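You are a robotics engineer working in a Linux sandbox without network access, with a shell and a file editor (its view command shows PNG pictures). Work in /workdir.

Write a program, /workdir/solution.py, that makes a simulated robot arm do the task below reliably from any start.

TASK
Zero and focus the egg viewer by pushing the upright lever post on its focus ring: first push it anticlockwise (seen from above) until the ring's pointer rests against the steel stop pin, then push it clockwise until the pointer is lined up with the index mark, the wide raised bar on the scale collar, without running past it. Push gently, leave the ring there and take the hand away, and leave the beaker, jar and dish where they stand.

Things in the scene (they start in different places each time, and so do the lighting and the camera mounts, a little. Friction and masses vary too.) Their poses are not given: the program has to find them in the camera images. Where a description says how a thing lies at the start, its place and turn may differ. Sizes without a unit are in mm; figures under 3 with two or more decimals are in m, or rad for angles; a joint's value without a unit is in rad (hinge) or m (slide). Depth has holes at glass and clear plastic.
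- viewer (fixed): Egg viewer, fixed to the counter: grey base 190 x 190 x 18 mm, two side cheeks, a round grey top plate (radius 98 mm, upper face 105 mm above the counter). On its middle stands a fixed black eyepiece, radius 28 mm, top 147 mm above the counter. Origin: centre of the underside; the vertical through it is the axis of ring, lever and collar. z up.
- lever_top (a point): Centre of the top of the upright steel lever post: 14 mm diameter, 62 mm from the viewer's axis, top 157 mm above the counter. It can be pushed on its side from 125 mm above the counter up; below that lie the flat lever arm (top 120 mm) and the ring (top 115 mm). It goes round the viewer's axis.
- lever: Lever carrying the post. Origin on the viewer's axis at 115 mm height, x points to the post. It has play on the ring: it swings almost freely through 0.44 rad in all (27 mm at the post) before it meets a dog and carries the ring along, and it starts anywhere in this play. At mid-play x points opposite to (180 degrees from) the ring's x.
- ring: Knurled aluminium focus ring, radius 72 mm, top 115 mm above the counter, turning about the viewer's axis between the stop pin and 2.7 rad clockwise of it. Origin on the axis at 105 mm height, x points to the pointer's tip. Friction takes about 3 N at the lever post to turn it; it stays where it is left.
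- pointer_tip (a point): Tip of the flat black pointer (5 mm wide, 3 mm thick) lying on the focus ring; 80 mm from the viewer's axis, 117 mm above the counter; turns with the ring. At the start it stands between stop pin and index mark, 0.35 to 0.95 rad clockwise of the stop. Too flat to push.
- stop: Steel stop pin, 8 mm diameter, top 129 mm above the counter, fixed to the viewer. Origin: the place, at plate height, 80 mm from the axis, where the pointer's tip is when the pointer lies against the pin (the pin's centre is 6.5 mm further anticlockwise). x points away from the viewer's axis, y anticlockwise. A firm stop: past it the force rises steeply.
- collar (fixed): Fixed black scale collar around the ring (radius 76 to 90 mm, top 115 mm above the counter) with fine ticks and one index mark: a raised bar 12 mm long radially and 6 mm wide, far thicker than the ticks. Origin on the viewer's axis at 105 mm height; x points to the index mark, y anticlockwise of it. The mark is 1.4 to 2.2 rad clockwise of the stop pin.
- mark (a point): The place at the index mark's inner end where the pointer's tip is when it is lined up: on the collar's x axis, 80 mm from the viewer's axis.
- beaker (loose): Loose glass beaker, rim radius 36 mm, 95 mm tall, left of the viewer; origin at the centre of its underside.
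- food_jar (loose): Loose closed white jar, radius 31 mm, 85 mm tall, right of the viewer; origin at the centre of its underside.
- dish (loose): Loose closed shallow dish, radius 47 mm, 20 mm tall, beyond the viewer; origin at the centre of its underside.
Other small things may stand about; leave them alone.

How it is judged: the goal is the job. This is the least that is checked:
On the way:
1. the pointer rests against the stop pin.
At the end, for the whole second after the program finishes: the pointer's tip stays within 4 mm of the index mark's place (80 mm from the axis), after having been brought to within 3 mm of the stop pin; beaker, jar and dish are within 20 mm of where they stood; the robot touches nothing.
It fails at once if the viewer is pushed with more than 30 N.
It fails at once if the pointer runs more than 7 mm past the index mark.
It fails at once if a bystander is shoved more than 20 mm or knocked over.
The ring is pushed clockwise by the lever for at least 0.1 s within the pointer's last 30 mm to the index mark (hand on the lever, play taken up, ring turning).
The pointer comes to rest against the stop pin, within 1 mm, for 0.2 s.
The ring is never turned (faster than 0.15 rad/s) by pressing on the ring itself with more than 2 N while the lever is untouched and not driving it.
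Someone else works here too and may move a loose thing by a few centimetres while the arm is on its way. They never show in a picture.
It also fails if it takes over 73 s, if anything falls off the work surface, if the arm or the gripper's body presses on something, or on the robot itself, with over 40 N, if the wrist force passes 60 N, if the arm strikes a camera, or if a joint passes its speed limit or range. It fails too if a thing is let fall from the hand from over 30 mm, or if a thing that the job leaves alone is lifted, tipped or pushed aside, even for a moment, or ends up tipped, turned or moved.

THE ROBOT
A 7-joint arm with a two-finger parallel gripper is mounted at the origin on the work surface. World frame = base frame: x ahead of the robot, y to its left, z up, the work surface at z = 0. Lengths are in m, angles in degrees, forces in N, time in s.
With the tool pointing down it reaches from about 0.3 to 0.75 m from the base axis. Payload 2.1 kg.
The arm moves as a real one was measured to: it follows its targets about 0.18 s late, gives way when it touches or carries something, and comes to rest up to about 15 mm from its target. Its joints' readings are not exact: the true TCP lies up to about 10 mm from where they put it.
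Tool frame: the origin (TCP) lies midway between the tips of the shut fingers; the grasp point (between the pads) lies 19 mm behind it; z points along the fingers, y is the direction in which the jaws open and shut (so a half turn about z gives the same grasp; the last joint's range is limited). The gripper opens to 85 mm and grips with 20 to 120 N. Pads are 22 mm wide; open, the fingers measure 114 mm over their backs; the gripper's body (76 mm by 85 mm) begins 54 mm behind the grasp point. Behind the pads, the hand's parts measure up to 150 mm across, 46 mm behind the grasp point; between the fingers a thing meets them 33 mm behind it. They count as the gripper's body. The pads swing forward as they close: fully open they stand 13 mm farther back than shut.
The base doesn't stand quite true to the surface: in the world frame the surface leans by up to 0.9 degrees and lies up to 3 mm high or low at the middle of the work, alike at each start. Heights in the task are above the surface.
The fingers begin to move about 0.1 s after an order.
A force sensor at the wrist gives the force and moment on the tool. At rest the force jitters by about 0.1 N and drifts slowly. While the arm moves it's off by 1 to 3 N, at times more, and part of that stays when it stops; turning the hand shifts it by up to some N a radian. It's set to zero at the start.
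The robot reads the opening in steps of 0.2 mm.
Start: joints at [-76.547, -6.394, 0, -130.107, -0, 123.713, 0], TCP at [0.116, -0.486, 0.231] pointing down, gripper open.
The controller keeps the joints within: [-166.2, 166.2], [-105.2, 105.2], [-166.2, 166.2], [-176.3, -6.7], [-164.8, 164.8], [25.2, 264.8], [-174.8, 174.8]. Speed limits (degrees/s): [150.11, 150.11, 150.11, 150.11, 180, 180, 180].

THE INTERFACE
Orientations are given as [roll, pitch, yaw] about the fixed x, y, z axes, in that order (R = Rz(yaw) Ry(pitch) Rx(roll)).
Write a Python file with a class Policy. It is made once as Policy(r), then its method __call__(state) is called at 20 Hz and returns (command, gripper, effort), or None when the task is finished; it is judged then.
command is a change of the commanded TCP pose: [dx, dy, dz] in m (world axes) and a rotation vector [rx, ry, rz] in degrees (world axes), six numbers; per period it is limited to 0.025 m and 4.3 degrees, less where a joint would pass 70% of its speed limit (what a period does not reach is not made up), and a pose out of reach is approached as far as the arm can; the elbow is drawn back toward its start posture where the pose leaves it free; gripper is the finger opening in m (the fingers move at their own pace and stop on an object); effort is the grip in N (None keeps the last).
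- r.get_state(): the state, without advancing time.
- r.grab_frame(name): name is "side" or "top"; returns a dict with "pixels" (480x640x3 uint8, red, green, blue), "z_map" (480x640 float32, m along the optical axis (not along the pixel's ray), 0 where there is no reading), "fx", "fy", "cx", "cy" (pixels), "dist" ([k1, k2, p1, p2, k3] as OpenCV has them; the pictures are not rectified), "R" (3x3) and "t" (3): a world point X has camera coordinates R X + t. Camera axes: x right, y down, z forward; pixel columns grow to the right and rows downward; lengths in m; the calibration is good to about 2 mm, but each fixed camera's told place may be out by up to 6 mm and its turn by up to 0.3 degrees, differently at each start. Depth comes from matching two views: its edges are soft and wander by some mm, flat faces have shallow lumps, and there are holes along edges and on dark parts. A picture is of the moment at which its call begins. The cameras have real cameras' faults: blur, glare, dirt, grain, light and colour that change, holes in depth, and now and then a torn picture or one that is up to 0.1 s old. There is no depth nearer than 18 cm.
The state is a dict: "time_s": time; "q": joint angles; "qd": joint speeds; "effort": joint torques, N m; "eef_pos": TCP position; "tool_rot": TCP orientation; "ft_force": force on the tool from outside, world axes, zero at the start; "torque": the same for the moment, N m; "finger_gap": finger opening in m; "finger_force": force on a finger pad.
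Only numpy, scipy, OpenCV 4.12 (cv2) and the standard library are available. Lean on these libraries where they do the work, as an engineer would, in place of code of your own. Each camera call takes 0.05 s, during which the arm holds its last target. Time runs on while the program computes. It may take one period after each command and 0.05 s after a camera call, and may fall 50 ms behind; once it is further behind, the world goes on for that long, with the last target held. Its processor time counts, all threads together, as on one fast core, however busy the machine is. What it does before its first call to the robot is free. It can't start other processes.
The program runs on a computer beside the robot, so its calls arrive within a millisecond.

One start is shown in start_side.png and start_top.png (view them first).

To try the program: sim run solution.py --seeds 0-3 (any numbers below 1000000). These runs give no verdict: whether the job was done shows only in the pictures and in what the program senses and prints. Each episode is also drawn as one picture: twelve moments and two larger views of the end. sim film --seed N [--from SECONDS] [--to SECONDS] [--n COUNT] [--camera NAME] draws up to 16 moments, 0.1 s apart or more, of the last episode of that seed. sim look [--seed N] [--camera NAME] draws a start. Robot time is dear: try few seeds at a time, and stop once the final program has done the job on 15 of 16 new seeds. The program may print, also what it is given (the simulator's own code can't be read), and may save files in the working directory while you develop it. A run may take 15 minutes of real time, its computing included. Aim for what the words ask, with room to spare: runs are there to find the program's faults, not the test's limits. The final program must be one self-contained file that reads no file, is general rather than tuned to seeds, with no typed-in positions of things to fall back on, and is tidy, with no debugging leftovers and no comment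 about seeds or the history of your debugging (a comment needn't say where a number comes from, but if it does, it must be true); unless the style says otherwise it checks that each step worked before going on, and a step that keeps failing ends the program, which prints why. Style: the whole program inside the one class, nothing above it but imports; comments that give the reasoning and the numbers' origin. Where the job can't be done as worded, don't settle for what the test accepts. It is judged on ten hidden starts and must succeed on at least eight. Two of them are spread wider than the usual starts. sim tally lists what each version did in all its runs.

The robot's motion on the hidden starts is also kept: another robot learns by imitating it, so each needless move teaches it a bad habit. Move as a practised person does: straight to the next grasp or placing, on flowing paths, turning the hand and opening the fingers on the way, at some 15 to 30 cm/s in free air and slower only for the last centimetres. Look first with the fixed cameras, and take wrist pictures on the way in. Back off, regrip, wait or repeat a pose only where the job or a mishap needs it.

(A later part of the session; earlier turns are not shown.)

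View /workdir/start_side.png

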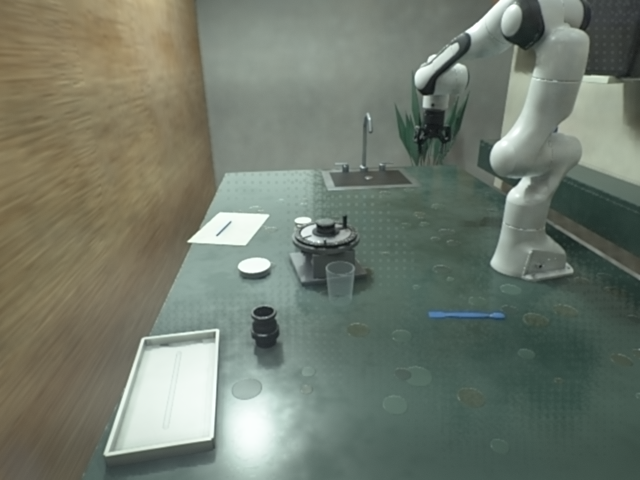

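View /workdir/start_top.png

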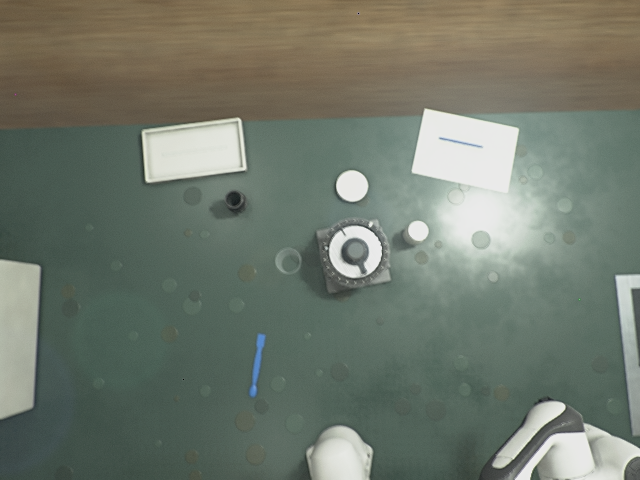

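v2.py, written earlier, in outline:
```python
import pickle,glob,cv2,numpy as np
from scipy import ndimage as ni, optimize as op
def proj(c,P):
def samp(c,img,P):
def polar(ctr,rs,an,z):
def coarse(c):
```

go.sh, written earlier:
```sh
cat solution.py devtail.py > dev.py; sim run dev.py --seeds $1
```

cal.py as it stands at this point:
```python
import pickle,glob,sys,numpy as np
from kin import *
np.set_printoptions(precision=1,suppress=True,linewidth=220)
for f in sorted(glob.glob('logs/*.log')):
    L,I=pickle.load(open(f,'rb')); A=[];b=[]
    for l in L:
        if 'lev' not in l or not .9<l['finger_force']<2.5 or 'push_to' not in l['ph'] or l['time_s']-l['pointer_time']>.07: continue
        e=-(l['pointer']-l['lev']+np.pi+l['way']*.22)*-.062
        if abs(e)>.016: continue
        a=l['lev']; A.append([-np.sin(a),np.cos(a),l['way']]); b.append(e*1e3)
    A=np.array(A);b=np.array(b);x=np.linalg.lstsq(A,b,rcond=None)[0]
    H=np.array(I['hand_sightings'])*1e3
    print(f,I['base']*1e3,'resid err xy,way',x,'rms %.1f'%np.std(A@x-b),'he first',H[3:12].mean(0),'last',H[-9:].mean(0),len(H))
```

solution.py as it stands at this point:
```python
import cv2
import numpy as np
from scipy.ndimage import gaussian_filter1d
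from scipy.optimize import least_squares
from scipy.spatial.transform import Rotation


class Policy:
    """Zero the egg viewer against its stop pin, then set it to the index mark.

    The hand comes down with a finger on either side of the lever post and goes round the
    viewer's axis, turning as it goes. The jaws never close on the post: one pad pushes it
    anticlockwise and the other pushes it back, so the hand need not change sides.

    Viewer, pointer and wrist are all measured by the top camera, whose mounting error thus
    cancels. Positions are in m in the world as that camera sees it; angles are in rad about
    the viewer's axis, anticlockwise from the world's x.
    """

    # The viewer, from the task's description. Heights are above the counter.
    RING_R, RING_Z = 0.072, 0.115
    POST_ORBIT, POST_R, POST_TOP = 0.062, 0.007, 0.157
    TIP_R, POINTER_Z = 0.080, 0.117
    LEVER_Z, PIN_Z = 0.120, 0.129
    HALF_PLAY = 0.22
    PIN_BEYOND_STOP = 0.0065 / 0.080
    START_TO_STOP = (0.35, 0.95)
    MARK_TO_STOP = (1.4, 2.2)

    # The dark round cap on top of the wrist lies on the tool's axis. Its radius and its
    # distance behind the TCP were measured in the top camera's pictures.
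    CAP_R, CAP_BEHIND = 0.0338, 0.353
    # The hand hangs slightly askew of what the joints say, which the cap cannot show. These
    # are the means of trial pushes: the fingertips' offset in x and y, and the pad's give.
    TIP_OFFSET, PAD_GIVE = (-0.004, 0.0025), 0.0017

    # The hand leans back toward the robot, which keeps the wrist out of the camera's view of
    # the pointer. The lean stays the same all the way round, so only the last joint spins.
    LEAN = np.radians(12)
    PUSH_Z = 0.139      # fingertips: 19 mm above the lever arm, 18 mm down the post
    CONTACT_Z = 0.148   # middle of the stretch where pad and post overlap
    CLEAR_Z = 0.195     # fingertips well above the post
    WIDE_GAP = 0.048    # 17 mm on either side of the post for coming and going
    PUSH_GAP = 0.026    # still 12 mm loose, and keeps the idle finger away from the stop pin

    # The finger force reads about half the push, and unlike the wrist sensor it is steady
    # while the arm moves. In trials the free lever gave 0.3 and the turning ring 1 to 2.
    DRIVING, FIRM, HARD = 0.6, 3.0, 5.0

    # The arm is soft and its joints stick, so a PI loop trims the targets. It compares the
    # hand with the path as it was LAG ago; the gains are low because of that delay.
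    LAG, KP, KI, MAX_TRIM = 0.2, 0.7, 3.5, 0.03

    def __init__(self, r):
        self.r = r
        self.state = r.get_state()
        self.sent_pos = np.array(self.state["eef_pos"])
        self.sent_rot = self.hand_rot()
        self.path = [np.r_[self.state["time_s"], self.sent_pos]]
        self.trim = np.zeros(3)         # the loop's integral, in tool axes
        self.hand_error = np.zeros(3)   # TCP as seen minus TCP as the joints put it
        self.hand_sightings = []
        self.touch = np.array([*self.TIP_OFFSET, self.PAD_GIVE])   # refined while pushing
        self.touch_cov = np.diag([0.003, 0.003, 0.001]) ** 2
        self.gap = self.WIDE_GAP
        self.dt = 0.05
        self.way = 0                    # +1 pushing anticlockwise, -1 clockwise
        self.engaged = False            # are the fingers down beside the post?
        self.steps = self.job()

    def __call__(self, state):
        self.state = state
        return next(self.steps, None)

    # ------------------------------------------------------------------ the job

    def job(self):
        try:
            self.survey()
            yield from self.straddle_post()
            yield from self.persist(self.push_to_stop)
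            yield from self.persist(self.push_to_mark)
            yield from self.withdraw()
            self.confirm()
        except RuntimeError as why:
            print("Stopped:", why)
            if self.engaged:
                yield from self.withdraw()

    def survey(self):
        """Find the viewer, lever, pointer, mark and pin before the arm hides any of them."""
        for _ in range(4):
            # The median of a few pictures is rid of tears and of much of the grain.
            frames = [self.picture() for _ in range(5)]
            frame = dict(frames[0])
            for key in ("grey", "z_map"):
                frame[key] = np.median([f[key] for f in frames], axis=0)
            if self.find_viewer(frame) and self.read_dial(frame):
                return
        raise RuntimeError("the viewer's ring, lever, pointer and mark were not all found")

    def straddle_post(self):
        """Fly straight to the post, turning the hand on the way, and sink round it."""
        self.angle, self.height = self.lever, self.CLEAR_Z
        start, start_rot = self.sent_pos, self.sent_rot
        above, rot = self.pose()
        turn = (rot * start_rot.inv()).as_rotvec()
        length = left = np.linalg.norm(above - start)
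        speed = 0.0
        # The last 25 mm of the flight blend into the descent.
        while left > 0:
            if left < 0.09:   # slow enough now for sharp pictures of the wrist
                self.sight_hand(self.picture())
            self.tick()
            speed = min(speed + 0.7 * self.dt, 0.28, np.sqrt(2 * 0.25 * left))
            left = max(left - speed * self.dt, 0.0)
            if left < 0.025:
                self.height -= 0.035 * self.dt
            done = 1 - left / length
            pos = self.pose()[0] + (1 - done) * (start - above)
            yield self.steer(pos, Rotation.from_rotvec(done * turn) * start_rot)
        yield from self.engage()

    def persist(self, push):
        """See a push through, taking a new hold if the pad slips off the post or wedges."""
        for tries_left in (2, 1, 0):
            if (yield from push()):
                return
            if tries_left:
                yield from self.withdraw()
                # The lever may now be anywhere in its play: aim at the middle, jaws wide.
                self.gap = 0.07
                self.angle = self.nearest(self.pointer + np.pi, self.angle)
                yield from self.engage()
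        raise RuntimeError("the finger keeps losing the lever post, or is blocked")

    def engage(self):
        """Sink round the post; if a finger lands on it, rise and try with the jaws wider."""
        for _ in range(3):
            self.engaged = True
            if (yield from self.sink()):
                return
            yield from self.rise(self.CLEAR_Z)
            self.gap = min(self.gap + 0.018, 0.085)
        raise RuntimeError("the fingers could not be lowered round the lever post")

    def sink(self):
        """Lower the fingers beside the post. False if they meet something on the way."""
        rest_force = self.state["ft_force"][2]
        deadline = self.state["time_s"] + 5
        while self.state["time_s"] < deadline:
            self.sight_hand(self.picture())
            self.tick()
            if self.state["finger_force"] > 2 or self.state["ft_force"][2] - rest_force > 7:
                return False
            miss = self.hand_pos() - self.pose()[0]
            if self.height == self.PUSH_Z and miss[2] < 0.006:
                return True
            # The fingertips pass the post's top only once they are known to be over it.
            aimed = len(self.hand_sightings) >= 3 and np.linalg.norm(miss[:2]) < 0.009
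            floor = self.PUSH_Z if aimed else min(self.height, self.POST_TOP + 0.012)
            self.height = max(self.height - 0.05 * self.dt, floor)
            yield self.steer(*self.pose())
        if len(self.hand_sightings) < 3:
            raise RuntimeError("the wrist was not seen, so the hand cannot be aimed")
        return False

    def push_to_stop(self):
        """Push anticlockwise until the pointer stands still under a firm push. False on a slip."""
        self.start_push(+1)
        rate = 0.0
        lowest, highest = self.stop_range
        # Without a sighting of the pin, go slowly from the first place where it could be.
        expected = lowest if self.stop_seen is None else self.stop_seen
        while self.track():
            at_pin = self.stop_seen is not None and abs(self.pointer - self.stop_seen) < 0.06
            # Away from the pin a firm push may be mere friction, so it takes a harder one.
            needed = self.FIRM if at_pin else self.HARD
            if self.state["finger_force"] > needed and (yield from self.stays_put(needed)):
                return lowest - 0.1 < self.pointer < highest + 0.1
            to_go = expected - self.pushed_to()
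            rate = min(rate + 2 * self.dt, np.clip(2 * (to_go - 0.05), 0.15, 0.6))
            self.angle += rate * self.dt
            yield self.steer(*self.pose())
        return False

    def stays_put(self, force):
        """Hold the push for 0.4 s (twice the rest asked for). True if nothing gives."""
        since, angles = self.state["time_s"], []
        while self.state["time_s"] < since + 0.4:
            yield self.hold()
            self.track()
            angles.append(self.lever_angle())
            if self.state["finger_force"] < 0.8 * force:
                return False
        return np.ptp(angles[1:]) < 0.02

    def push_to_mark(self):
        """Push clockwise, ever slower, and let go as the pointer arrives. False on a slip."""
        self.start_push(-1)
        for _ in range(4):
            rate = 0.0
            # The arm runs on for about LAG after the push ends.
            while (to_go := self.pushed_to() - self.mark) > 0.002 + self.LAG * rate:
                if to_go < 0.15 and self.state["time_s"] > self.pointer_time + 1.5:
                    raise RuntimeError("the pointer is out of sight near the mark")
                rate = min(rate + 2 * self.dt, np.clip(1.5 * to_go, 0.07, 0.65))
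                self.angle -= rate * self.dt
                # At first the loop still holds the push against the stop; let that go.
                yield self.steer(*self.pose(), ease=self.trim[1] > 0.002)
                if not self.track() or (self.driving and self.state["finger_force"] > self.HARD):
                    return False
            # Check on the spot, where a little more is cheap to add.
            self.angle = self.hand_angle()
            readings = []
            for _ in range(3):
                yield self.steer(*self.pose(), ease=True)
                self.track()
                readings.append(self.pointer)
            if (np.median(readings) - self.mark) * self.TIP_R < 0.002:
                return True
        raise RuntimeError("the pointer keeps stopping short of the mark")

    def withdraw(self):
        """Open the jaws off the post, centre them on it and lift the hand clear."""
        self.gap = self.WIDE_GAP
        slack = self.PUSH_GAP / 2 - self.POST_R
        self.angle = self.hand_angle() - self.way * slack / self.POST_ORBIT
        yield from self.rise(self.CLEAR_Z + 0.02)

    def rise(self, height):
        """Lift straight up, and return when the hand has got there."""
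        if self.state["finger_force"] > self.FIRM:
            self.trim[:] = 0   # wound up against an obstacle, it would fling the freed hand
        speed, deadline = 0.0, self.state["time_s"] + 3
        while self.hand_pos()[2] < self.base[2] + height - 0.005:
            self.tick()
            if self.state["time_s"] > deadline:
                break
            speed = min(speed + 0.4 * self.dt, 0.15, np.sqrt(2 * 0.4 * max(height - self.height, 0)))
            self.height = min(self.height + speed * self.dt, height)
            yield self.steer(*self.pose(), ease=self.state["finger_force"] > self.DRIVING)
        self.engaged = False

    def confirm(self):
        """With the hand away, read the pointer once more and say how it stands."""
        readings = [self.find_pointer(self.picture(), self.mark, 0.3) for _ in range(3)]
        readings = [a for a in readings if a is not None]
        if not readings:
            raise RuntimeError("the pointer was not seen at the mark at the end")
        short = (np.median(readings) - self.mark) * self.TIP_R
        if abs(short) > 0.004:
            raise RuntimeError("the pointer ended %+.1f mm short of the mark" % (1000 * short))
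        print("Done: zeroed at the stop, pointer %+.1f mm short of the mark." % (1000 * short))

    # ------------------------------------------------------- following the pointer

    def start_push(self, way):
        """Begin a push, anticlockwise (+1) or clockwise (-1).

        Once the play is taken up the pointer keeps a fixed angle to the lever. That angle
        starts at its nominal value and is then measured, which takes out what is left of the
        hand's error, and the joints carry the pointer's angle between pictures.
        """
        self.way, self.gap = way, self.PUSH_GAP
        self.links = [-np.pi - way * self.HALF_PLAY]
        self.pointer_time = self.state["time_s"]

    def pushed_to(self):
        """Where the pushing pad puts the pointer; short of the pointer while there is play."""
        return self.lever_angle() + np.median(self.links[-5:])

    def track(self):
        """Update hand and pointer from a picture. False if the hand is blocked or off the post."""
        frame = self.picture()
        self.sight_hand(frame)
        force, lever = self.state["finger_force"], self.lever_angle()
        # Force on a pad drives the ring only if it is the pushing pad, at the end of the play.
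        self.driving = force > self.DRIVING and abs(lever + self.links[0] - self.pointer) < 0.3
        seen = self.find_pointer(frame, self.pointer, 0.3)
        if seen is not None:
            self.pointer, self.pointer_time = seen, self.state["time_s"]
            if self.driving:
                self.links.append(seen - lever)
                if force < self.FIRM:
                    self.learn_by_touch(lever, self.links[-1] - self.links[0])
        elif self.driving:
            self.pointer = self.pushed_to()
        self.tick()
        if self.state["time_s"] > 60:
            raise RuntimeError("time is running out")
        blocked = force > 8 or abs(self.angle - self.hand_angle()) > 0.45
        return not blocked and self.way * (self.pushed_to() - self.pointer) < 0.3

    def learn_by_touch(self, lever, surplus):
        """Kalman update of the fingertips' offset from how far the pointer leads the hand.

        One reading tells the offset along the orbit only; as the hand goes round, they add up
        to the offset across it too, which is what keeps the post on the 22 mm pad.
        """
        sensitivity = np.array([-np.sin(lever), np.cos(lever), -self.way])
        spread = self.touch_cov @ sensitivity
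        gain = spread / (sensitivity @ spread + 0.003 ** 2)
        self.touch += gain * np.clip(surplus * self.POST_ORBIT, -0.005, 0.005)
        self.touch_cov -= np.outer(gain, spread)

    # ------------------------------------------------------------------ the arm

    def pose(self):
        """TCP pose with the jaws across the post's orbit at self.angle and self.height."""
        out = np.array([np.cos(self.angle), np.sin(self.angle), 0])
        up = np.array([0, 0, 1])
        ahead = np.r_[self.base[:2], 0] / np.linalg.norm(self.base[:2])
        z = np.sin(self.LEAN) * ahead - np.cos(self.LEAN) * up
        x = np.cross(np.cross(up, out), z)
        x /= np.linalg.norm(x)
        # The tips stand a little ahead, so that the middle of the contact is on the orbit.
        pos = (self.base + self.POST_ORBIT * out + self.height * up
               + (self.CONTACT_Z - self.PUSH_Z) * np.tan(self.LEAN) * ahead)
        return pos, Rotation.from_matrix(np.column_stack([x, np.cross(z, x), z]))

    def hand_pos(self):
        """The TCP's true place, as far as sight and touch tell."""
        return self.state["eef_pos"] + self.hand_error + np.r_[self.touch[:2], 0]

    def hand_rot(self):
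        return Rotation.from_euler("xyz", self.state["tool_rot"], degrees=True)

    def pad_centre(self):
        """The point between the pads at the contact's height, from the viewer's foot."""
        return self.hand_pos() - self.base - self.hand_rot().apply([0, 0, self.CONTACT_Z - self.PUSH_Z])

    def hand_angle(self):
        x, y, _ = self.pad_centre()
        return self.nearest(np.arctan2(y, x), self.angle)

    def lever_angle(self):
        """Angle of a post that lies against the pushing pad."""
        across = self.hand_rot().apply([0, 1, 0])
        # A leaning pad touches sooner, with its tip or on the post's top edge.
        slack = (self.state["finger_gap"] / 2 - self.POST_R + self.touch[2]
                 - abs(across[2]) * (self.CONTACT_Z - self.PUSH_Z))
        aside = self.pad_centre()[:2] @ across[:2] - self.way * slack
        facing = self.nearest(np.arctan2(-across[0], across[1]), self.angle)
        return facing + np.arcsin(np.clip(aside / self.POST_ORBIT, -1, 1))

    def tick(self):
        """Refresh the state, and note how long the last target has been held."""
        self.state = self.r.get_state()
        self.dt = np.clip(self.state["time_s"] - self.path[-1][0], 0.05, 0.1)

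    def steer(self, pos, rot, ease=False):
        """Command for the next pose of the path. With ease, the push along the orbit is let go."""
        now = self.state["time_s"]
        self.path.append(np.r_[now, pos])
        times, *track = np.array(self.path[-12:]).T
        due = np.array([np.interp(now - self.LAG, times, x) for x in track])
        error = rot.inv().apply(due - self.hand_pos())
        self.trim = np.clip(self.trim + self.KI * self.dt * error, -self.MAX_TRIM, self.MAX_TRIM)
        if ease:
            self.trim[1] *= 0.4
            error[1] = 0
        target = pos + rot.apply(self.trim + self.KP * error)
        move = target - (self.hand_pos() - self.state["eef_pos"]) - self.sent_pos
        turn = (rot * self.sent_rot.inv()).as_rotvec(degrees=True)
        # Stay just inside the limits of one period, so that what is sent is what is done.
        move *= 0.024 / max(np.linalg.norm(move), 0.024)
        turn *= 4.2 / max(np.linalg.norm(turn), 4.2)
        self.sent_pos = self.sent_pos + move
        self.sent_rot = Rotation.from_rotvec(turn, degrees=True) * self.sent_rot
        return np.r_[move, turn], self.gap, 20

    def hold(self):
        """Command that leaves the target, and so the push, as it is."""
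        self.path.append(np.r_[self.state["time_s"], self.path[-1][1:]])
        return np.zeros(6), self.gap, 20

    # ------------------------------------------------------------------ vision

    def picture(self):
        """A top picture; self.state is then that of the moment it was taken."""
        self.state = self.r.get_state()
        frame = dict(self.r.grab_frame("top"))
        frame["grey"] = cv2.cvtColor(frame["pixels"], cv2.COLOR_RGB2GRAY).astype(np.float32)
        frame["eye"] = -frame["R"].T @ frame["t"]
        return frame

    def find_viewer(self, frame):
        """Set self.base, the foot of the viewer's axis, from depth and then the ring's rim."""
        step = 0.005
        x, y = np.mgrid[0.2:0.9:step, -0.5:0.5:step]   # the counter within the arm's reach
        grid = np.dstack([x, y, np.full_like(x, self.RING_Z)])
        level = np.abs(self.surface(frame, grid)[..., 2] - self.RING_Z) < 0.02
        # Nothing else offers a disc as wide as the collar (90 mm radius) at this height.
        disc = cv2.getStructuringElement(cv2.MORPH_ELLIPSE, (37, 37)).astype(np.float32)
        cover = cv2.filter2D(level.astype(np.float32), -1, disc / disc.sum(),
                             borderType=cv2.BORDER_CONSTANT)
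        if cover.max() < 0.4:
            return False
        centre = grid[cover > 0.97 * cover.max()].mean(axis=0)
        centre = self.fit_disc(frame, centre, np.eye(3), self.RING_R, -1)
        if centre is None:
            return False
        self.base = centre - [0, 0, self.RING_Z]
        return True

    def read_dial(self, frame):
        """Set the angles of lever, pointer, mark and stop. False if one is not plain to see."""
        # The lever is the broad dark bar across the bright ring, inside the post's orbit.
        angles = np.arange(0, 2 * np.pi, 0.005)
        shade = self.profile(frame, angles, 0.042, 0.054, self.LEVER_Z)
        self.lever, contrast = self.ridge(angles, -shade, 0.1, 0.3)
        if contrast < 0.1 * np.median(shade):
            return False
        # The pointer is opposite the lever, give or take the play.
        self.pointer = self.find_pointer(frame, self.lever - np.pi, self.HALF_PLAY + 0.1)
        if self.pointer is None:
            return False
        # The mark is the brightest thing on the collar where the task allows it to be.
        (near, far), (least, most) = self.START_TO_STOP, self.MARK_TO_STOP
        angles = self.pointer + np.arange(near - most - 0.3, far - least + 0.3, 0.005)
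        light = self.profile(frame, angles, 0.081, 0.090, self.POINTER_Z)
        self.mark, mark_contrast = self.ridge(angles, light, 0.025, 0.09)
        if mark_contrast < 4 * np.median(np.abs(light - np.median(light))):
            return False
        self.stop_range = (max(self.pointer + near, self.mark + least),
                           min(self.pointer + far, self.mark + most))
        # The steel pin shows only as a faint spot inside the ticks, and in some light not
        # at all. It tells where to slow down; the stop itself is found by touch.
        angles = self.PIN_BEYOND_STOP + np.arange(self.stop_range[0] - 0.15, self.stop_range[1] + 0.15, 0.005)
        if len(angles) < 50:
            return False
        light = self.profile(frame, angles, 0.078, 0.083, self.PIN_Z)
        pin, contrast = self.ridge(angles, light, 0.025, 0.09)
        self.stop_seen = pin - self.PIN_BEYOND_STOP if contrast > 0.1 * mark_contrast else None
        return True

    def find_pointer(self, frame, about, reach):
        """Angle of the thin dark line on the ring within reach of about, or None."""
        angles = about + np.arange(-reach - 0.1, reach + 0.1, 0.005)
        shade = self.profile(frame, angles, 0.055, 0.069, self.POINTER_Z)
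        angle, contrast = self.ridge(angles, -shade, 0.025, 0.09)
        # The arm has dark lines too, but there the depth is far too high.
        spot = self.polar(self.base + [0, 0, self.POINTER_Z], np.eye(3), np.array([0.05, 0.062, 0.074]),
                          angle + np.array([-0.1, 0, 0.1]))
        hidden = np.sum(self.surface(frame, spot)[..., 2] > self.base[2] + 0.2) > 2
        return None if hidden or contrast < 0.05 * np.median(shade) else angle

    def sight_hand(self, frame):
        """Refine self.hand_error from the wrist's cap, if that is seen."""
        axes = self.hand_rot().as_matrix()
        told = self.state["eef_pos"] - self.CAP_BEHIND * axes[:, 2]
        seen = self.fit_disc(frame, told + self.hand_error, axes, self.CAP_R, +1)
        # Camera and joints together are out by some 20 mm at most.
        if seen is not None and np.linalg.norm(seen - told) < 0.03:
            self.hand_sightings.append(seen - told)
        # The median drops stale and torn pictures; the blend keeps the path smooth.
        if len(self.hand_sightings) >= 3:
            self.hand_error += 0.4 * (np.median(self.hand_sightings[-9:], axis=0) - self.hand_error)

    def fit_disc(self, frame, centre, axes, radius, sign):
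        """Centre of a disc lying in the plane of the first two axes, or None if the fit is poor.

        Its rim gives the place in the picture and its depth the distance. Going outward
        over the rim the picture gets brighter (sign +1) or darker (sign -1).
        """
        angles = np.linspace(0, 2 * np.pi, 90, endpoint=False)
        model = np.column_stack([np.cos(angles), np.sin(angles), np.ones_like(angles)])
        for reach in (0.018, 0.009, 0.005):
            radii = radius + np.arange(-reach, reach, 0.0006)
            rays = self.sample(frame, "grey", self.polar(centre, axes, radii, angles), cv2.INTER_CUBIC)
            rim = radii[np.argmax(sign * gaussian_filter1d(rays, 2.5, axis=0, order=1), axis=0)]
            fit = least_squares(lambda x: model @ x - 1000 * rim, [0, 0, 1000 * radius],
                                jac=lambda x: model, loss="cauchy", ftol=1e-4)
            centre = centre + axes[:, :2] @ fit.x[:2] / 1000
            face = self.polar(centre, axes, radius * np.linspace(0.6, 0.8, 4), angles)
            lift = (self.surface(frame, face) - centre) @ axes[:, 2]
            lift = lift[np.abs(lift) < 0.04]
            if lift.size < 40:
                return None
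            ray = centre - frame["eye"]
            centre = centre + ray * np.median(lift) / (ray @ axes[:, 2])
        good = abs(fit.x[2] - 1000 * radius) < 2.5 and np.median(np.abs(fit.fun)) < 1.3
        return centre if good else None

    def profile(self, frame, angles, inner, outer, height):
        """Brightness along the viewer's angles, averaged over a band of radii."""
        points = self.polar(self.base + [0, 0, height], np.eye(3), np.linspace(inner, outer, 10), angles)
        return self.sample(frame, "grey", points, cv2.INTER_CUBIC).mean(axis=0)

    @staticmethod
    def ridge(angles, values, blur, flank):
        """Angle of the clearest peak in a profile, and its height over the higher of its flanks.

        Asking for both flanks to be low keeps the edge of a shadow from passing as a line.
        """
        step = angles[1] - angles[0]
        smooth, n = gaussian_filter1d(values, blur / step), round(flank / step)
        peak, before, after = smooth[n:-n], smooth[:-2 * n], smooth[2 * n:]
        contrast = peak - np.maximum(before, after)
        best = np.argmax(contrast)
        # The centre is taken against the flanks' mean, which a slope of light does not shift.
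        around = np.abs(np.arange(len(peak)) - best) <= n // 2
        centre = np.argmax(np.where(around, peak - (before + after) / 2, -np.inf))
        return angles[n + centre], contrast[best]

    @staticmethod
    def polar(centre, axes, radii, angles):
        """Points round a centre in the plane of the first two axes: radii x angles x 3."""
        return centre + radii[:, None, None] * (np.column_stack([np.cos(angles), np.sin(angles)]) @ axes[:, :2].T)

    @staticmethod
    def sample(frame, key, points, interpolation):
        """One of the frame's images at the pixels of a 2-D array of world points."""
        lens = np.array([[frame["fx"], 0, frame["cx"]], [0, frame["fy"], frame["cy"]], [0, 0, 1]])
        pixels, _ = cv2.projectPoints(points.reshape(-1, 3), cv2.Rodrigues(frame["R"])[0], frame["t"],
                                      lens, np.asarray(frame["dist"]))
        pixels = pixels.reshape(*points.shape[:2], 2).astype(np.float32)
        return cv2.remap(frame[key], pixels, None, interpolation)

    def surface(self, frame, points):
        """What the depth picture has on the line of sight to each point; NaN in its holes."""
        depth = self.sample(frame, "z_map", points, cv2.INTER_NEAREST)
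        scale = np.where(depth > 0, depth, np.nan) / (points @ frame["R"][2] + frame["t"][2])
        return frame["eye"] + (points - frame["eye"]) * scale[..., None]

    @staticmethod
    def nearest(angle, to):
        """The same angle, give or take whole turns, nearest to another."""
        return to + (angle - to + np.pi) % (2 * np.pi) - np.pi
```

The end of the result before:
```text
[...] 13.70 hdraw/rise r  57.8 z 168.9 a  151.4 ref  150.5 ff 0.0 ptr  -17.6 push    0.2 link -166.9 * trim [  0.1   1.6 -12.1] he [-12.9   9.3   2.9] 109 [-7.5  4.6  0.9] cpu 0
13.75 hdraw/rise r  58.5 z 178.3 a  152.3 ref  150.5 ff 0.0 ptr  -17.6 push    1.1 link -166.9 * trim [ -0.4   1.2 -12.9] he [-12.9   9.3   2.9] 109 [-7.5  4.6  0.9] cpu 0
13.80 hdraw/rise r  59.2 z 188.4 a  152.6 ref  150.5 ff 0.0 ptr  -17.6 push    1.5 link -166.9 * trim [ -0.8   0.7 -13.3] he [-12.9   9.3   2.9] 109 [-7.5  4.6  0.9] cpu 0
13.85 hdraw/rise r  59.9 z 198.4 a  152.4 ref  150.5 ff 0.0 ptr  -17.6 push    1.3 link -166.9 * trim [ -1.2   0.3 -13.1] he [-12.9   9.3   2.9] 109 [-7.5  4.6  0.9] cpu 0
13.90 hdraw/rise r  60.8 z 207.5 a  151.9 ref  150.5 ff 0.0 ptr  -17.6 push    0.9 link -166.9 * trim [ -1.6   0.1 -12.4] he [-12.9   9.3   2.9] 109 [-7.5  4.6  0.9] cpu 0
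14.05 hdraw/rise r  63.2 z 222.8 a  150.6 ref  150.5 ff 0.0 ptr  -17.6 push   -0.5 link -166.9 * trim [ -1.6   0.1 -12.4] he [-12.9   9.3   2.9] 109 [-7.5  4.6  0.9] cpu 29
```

```bash
cd /workdir; python3 - <<'E'
s=open('solution.py').read()
def rep(a,b):
    global s
    assert s.count(a)==1,a
    s=s.replace(a,b)
rep("np.clip(2 * (to_go - 0.05), 0.15, 0.6)","np.clip(2 * to_go, 0.2, 0.6)")
rep("np.clip(1.5 * to_go, 0.07, 0.65)","np.clip(1.5 * to_go, 0.1, 0.65)")
rep('''        self.trim = np.clip(''','''        # Across the orbit and in height 1.5 mm is no matter; chasing it only winds the loop up.
        error[[0, 2]] -= np.clip(error[[0, 2]], -0.0015, 0.0015)
        self.trim = np.clip(''')
open('solution.py','w').write(s)
E
cat > summ.py <<'E'
import pickle,glob,sys,numpy as np
np.set_printoptions(precision=1,suppress=True,linewidth=220,floatmode='fixed')
for f in sorted(glob.glob('logs/*.log')):
    L,I=pickle.load(open(f,'rb')); D=np.degrees
    P=[l for l in L if 'push_to' in l['ph']]
    if not P: print(f,'no push'); continue
    r=np.array([np.hypot(*l['pad'][:2]) for l in P])*1e3; z=np.array([l['pad'][2]-.009 for l in P])*1e3; ff=np.array([l['finger_force'] for l in P]); pt=np.array([l['pointer'] for l in P])
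    lost=sum(l['time_s']-l['pointer_time']>.07 for l in P); d=ff>.6
    ph=[];[ph.append(l['ph'].split('/')[-1]) for l in L if not ph or ph[-1]!=l['ph'].split('/')[-1]]
    print(f[11:-4],I['base']*1e3,'r',np.array([r[d].min(),r[d].max(),r.min(),r.max()]),'z',np.array([z.min(),z.max()]),'ff med %.1f max %.1f'%(np.median(ff[d]),max(l['finger_force'] for l in L)),'stop %.0f seen%+.1f'%(D(pt.max()),D((I['stop_seen'] or np.nan)-pt.max())),'mark %.0f'%D(I['mark']),'lost',lost,'cap %d/%d'%(P[-1]['ns']-P[0]['ns']+1,len(P)),'touch',L[-1]['touch']*1e3,'T %.1f'%L[-1]['time_s'],len(ph))
E
mv logs/* old/; sh go.sh 20-25 | grep -v drawn; python3 summ.py
```

```text
seed 20: ran (13.9 s)
  peaks (forces smoothed over 0.04 s; joint_speed as a share of its limit): {'wrist_N': 8.82, 'joint_speed': 0.26}
  printed:
    Done: zeroed at the stop, pointer +0.4 mm short of the mark.
    1799218160_32009 [ 0.5178 -0.0636  0.0099]
seed 21: ran (15.45 s)
  peaks (forces smoothed over 0.04 s; joint_speed as a share of its limit): {'wrist_N': 6.99, 'joint_speed': 0.3}
  printed:
    Done: zeroed at the stop, pointer +1.2 mm short of the mark.
    1799218165_32008 [0.5088 0.0996 0.0042]
seed 22: ran (13.77 s, 0.07 s of it while the program computed)
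  peaks (forces smoothed over 0.04 s; joint_speed as a share of its limit): {'wrist_N': 8.94, 'joint_speed': 0.26}
  printed:
    Done: zeroed at the stop, pointer +0.8 mm short of the mark.
    1799218157_32010 [ 0.5365 -0.0343  0.0086]
seed 23: ran (14.2 s)
  peaks (forces smoothed over 0.04 s; joint_speed as a share of its limit): {'wrist_N': 7.62, 'joint_speed': 0.26}
  printed:
    Done: zeroed at the stop, pointer +0.8 mm short of the mark.
    1799218158_32011 [ 0.6471 -0.0285  0.0055]
seed 24: ran (14.6 s)
  peaks (forces smoothed over 0.04 s; joint_speed as a share of its limit): {'wrist_N': 7.81, 'joint_speed': 0.28}
  printed:
    Done: zeroed at the stop, pointer +0.4 mm short of the mark.
    1799218212_22818 [ 0.4969 -0.1221 -0.0054]
seed 25: ran (13.35 s)
  peaks (forces smoothed over 0.04 s; joint_speed as a share of its limit): {'wrist_N': 8.71, 'joint_speed': 0.26}
  printed:
    Done: zeroed at the stop, pointer +0.4 mm short of the mark.
    1799218213_22929 [ 0.5246 -0.1188  0.0008]
6 run
8157_32010 [536.5 -34.3   8.6] r [59.4 65.7 59.4 65.7] z [130.1 142.6] ff med 1.6 max 4.0 stop 75 seen-0.0 mark -12 lost 0 cap 73/73 touch [-3.7  4.2  1.0] T 11.9 6
8158_32011 [647.1 -28.5   5.5] r [58.7 69.5 58.4 69.5] z [131.0 142.2] ff med 1.5 max 3.3 stop 51 seen-0.6 mark -65 lost 0 cap 75/75 touch [-2.9  4.1  1.1] T 12.4 6
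8160_32009 [517.8 -63.6   9.9] r [59.8 63.6 59.8 64.0] z [130.4 142.0] ff med 1.8 max 3.9 stop 69 seen+0.3 mark -11 lost 0 cap 76/76 touch [-5.4  1.6  1.2] T 12.2 6
8165_32008 [508.8  99.6   4.2] r [58.4 68.7 56.8 68.7] z [135.7 141.3] ff med 1.6 max 3.4 stop 50 seen-0.0 mark -71 lost 0 cap 87/87 touch [-3.0  4.5  1.0] T 13.7 6
8212_22818 [ 496.9 -122.1   -5.4] r [59.4 66.9 58.7 66.9] z [131.2 142.8] ff med 1.6 max 3.6 stop 69 seen+0.6 mark -53 lost 0 cap 85/85 touch [-4.1  5.6  0.8] T 12.8 6
8213_22929 [ 524.6 -118.8    0.8] r [59.6 66.5 59.6 66.5] z [130.7 142.6] ff med 1.7 max 3.9 stop 64 seen-0.6 mark -27 lost 0 cap 72/72 touch [-3.8  3.4  1.1] T 11.6 6
```

```bash
cd /workdir; cat > fin.py <<'E'
import pickle,glob,sys,numpy as np,cv2
from v2 import proj,polar
from scipy.spatial.transform import Rotation as Rot
T=[]
for f in sorted(glob.glob('logs/*.log'))[-int(sys.argv[1]):]:
    L,I=pickle.load(open(f,'rb')); F=sum([pickle.load(open(g,'rb')) for g in sorted(glob.glob(f[:-3]+'f*'))],[])
    def crop(S,P,h,K):
        c=S[0][3]; im=np.mean([x[3]['pixels'] for x in S],0); u=proj(c,P).astype(int)
        im=cv2.resize(im[u[1]-h:u[1]+h,u[0]-h:u[0]+h].astype(np.float32),(320,320),interpolation=cv2.INTER_CUBIC); im=(255*np.clip(im/np.percentile(im,98),0,1)**.8).astype(np.uint8)
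        def dot(P,col):
            for q in proj(c,P): cv2.circle(im,tuple(((q-u+h+.5)*160/h).astype(int)),1,col,-1)
        return im,dot
    top=[x for x in F if x[0]=='top']; S=[x for x in F if x[0]=='side']
    a,_=crop([x for x in top if 'stays' in x[1]][-2:],I['base']+[0,0,.115],40,4); b,_=crop(top[-3:],I['base']+[0,0,.115],40,4)
    im,dot=crop(S,I['base']+[0,0,.17],40,4); st=S[0][2]; R=Rot.from_euler('xyz',st['tool_rot'],degrees=True).as_matrix(); p=st['eef_pos']+L[-1]['herr']
    dot(np.array([[x,y,-.003] for x in(-.011,.011) for y in(-.024,.024,-.031,.031)])@R.T+p,(255,0,0)); dot(polar(I['base'],[.072],np.arange(0,6.28,.2),.115+I['base'][2])[0],(0,255,0))
    T.append(np.vstack([a,b,im]))
while len(T)%6: T.append(T[0]*0)
cv2.imwrite('o.png',np.vstack([np.hstack(T[i:i+6]) for i in range(0,len(T),6)])[...,::-1])
E
python3 fin.py 6; mkdir -p looks; for s in $(seq 100 159); do p=$(sim look --seed $s --camera top | sed 's/picture: //'); mv $p looks/$s.png; done
cat > lk.py <<'E'
import pickle,glob,numpy as np,cv2
from solution import Policy
fr,st=pickle.load(open('data/c0_886.pkl','rb')); c=fr['top'][0]
class R:
    def get_state(s): return st
ys,xs=np.mgrid[:480,:640]; eye=-c['R'].T@c['t']; d=np.stack([(xs-c['cx'])/c['fx'],(ys-c['cy'])/c['fy'],np.ones_like(xs)],-1)@c['R']; Z=((.115-eye[2])/d[...,2]).astype(np.float32)
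y,x=np.mgrid[-36:37,-36:37]; r=np.hypot(x,y); tm=(((r>14)&(r<26.5))*1.).astype(np.float32)
T=[]
for f in sorted(glob.glob('looks/*.png')):
    im=cv2.imread(f); g=cv2.cvtColor(im,cv2.COLOR_BGR2GRAY).astype(np.float32)
    m=cv2.matchTemplate(g[120:380,180:460],tm,cv2.TM_CCOEFF_NORMED); v,u=np.unravel_index(m.argmax(),m.shape); u+=216; v+=156
    F=dict(c,grey=g,eye=eye,z_map=np.where(np.hypot(xs-u-1,ys-v+1)<36,Z,Z+.12).astype(np.float32))
    p=Policy(R()); ok=p.find_viewer(F); ok2=ok and p.read_dial(F)
    o=cv2.resize(im[v-40:v+40,u-40:u+40],None,fx=2.4,fy=2.4,interpolation=cv2.INTER_CUBIC)
    if ok2:
        from v2 import proj
        for a,rr,col in((p.lever,.03,(255,0,0)),(p.pointer,.044,(0,0,255)),(p.mark,.1,(0,255,0)),(None if p.stop_seen is None else p.stop_seen+.081,.097,(0,255,255))):
            if a is not None: cv2.circle(o,tuple(((proj(c,p.base+[rr*np.cos(a),rr*np.sin(a),.117])-[u-40,v-40]+.5)*2.4).astype(int)),2,col,-1)
        s=p.stop_seen
        if s is None or not p.stop_range[0]-.04<s<p.stop_range[1]+.04: print(f,'pin',s,p.stop_range)
    else: print(f,'FAIL',ok,ok2)
    T.append(o)
cv2.imwrite('o2.png',np.vstack([np.hstack(T[i:i+10]) for i in range(0,60,10)]))
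E
python3 lk.py
```

View /workdir/o.png

View /workdir/o2.png

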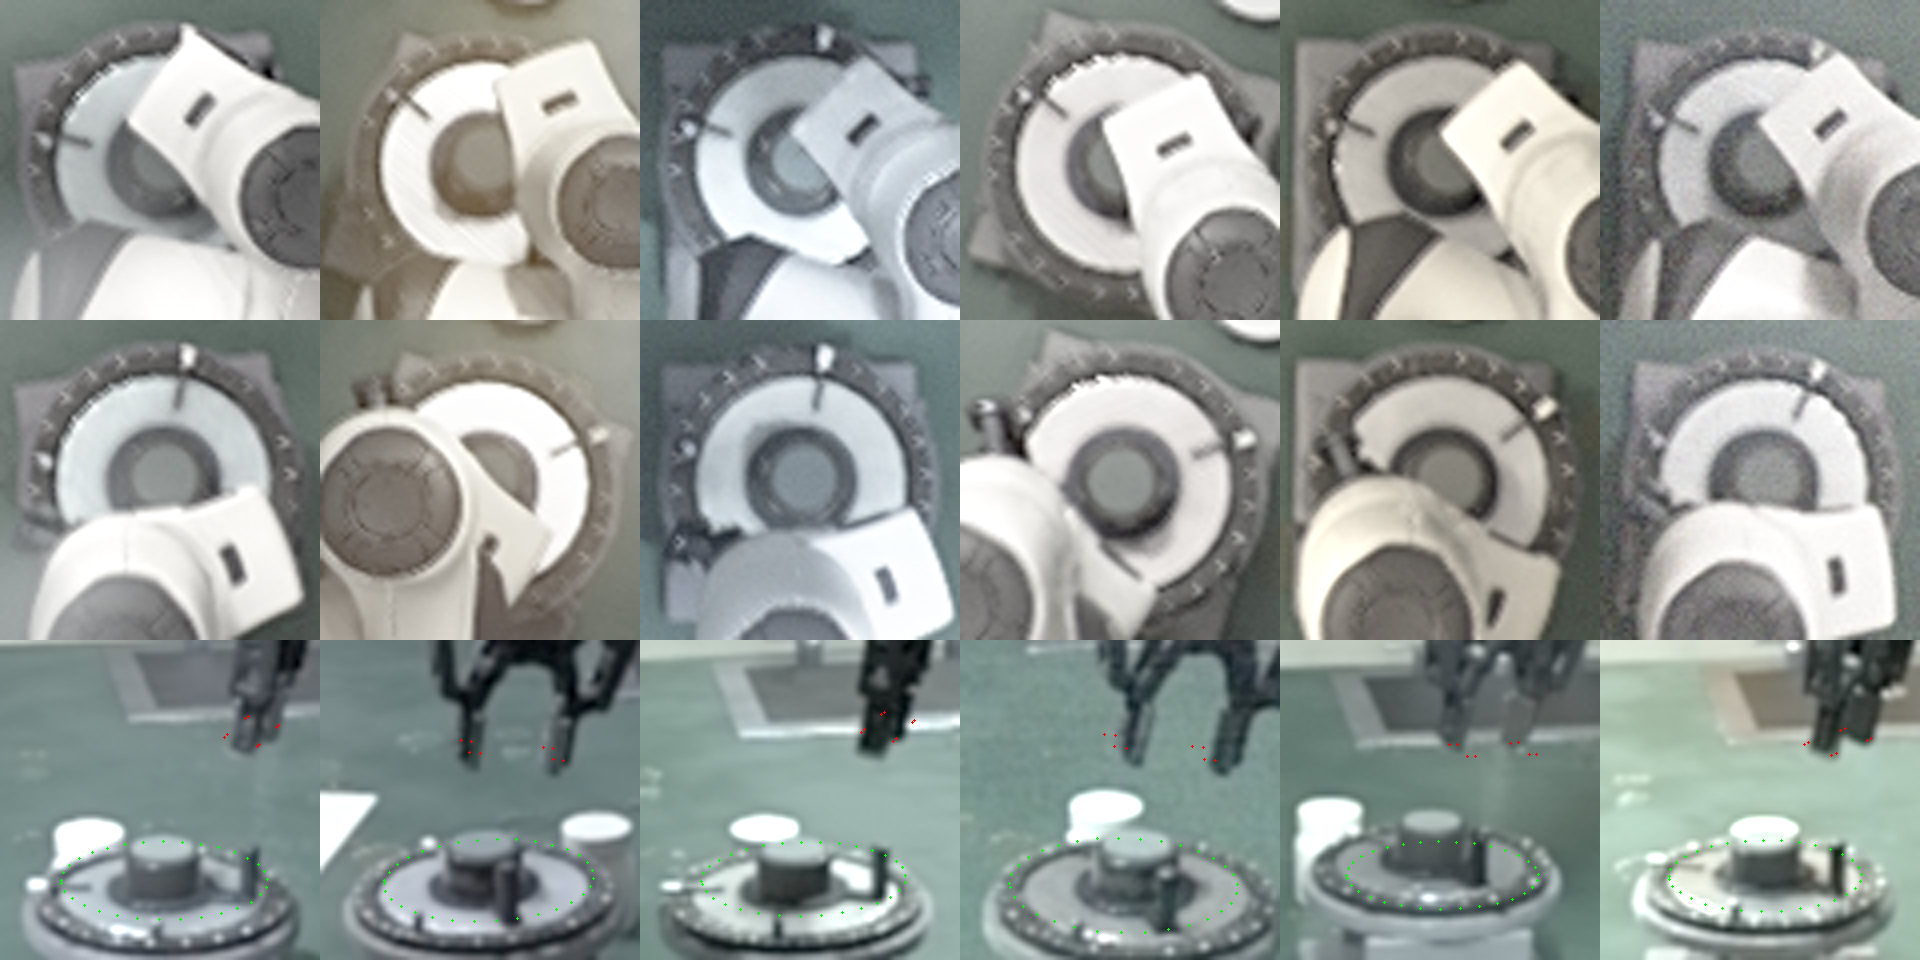

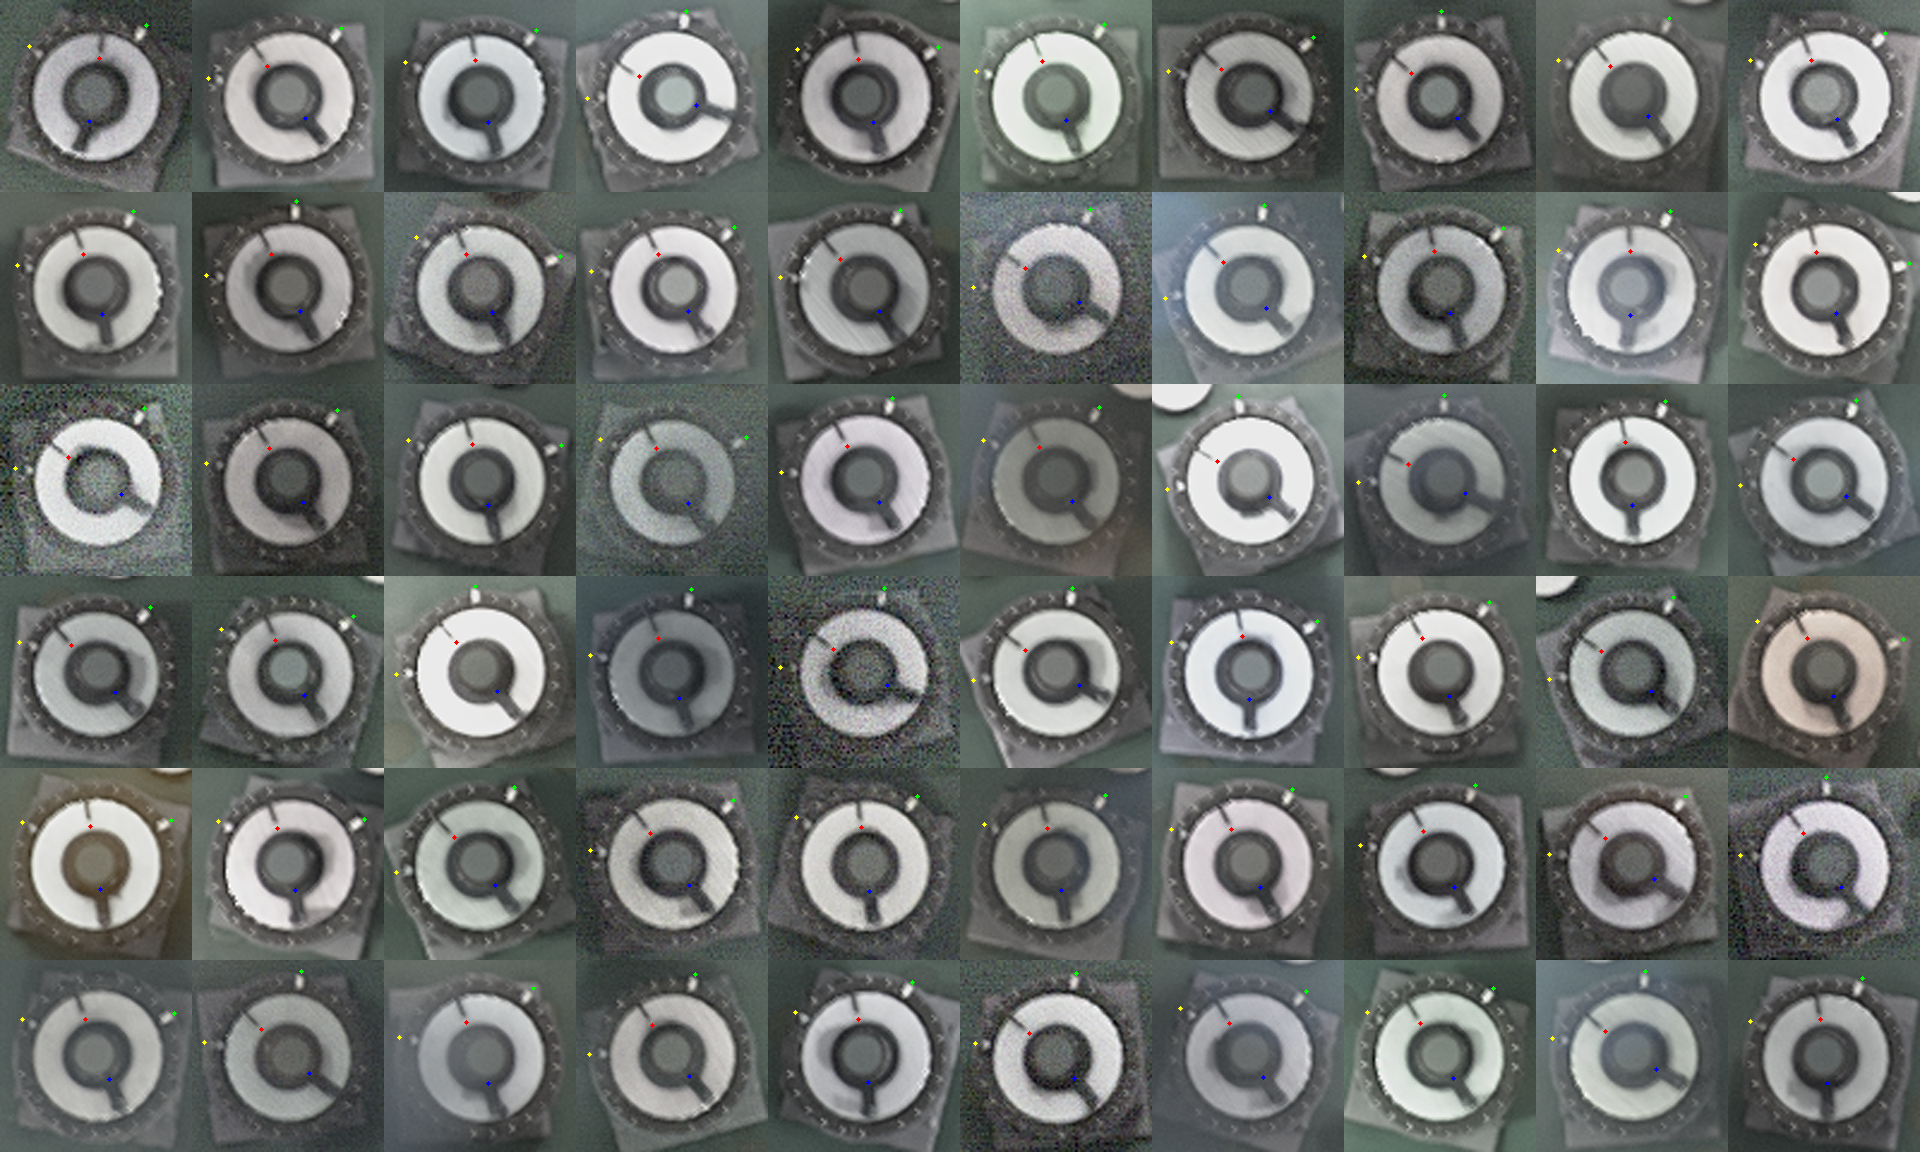

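```bash
cd /workdir; cat > capchk.py <<'E'
import pickle,glob,numpy as np,cv2,sys
from solution import Policy
from v2 import proj
F=sum([pickle.load(open(g,'rb')) for g in sorted(glob.glob('old/1799217846_27397.f*'))],[])
class R:
    def get_state(s): return F[0][2]
p=Policy(R()); p.hand_error=np.array([-.006,.006,.002]); T=[]
for n,ph,st,c in F[5:]:
    if n!='top' or not 5.0<st['time_s']<8.6: continue
    c['grey']=cv2.cvtColor(c['pixels'],cv2.COLOR_RGB2GRAY).astype(np.float32); p.state=st; k=len(p.hand_sightings); p.sight_hand(c)
    u=proj(c,st['eef_pos']-.353*p.hand_rot().apply([0,0,1])).astype(int); print(round(st['time_s'],2),len(p.hand_sightings)>k,u)
E
python3 capchk.py | head -20
```

```text
5.05 True [182 126]
5.15 True [183 122]
5.25 True [185 118]
5.35 False [186 113]
5.45 False [187 108]
5.55 False [187 102]
5.65 False [187  97]
5.75 False [187  93]
5.85 False [186  88]
5.95 False [185  84]
6.05 False [185  81]
6.15 False [184  80]
6.25 False [184  78]
6.35 False [183  78]
6.45 False [183  77]
6.55 False [182  77]
6.65 False [182  76]
6.75 False [181  75]
6.85 False [181  74]
6.95 False [181  73]
```

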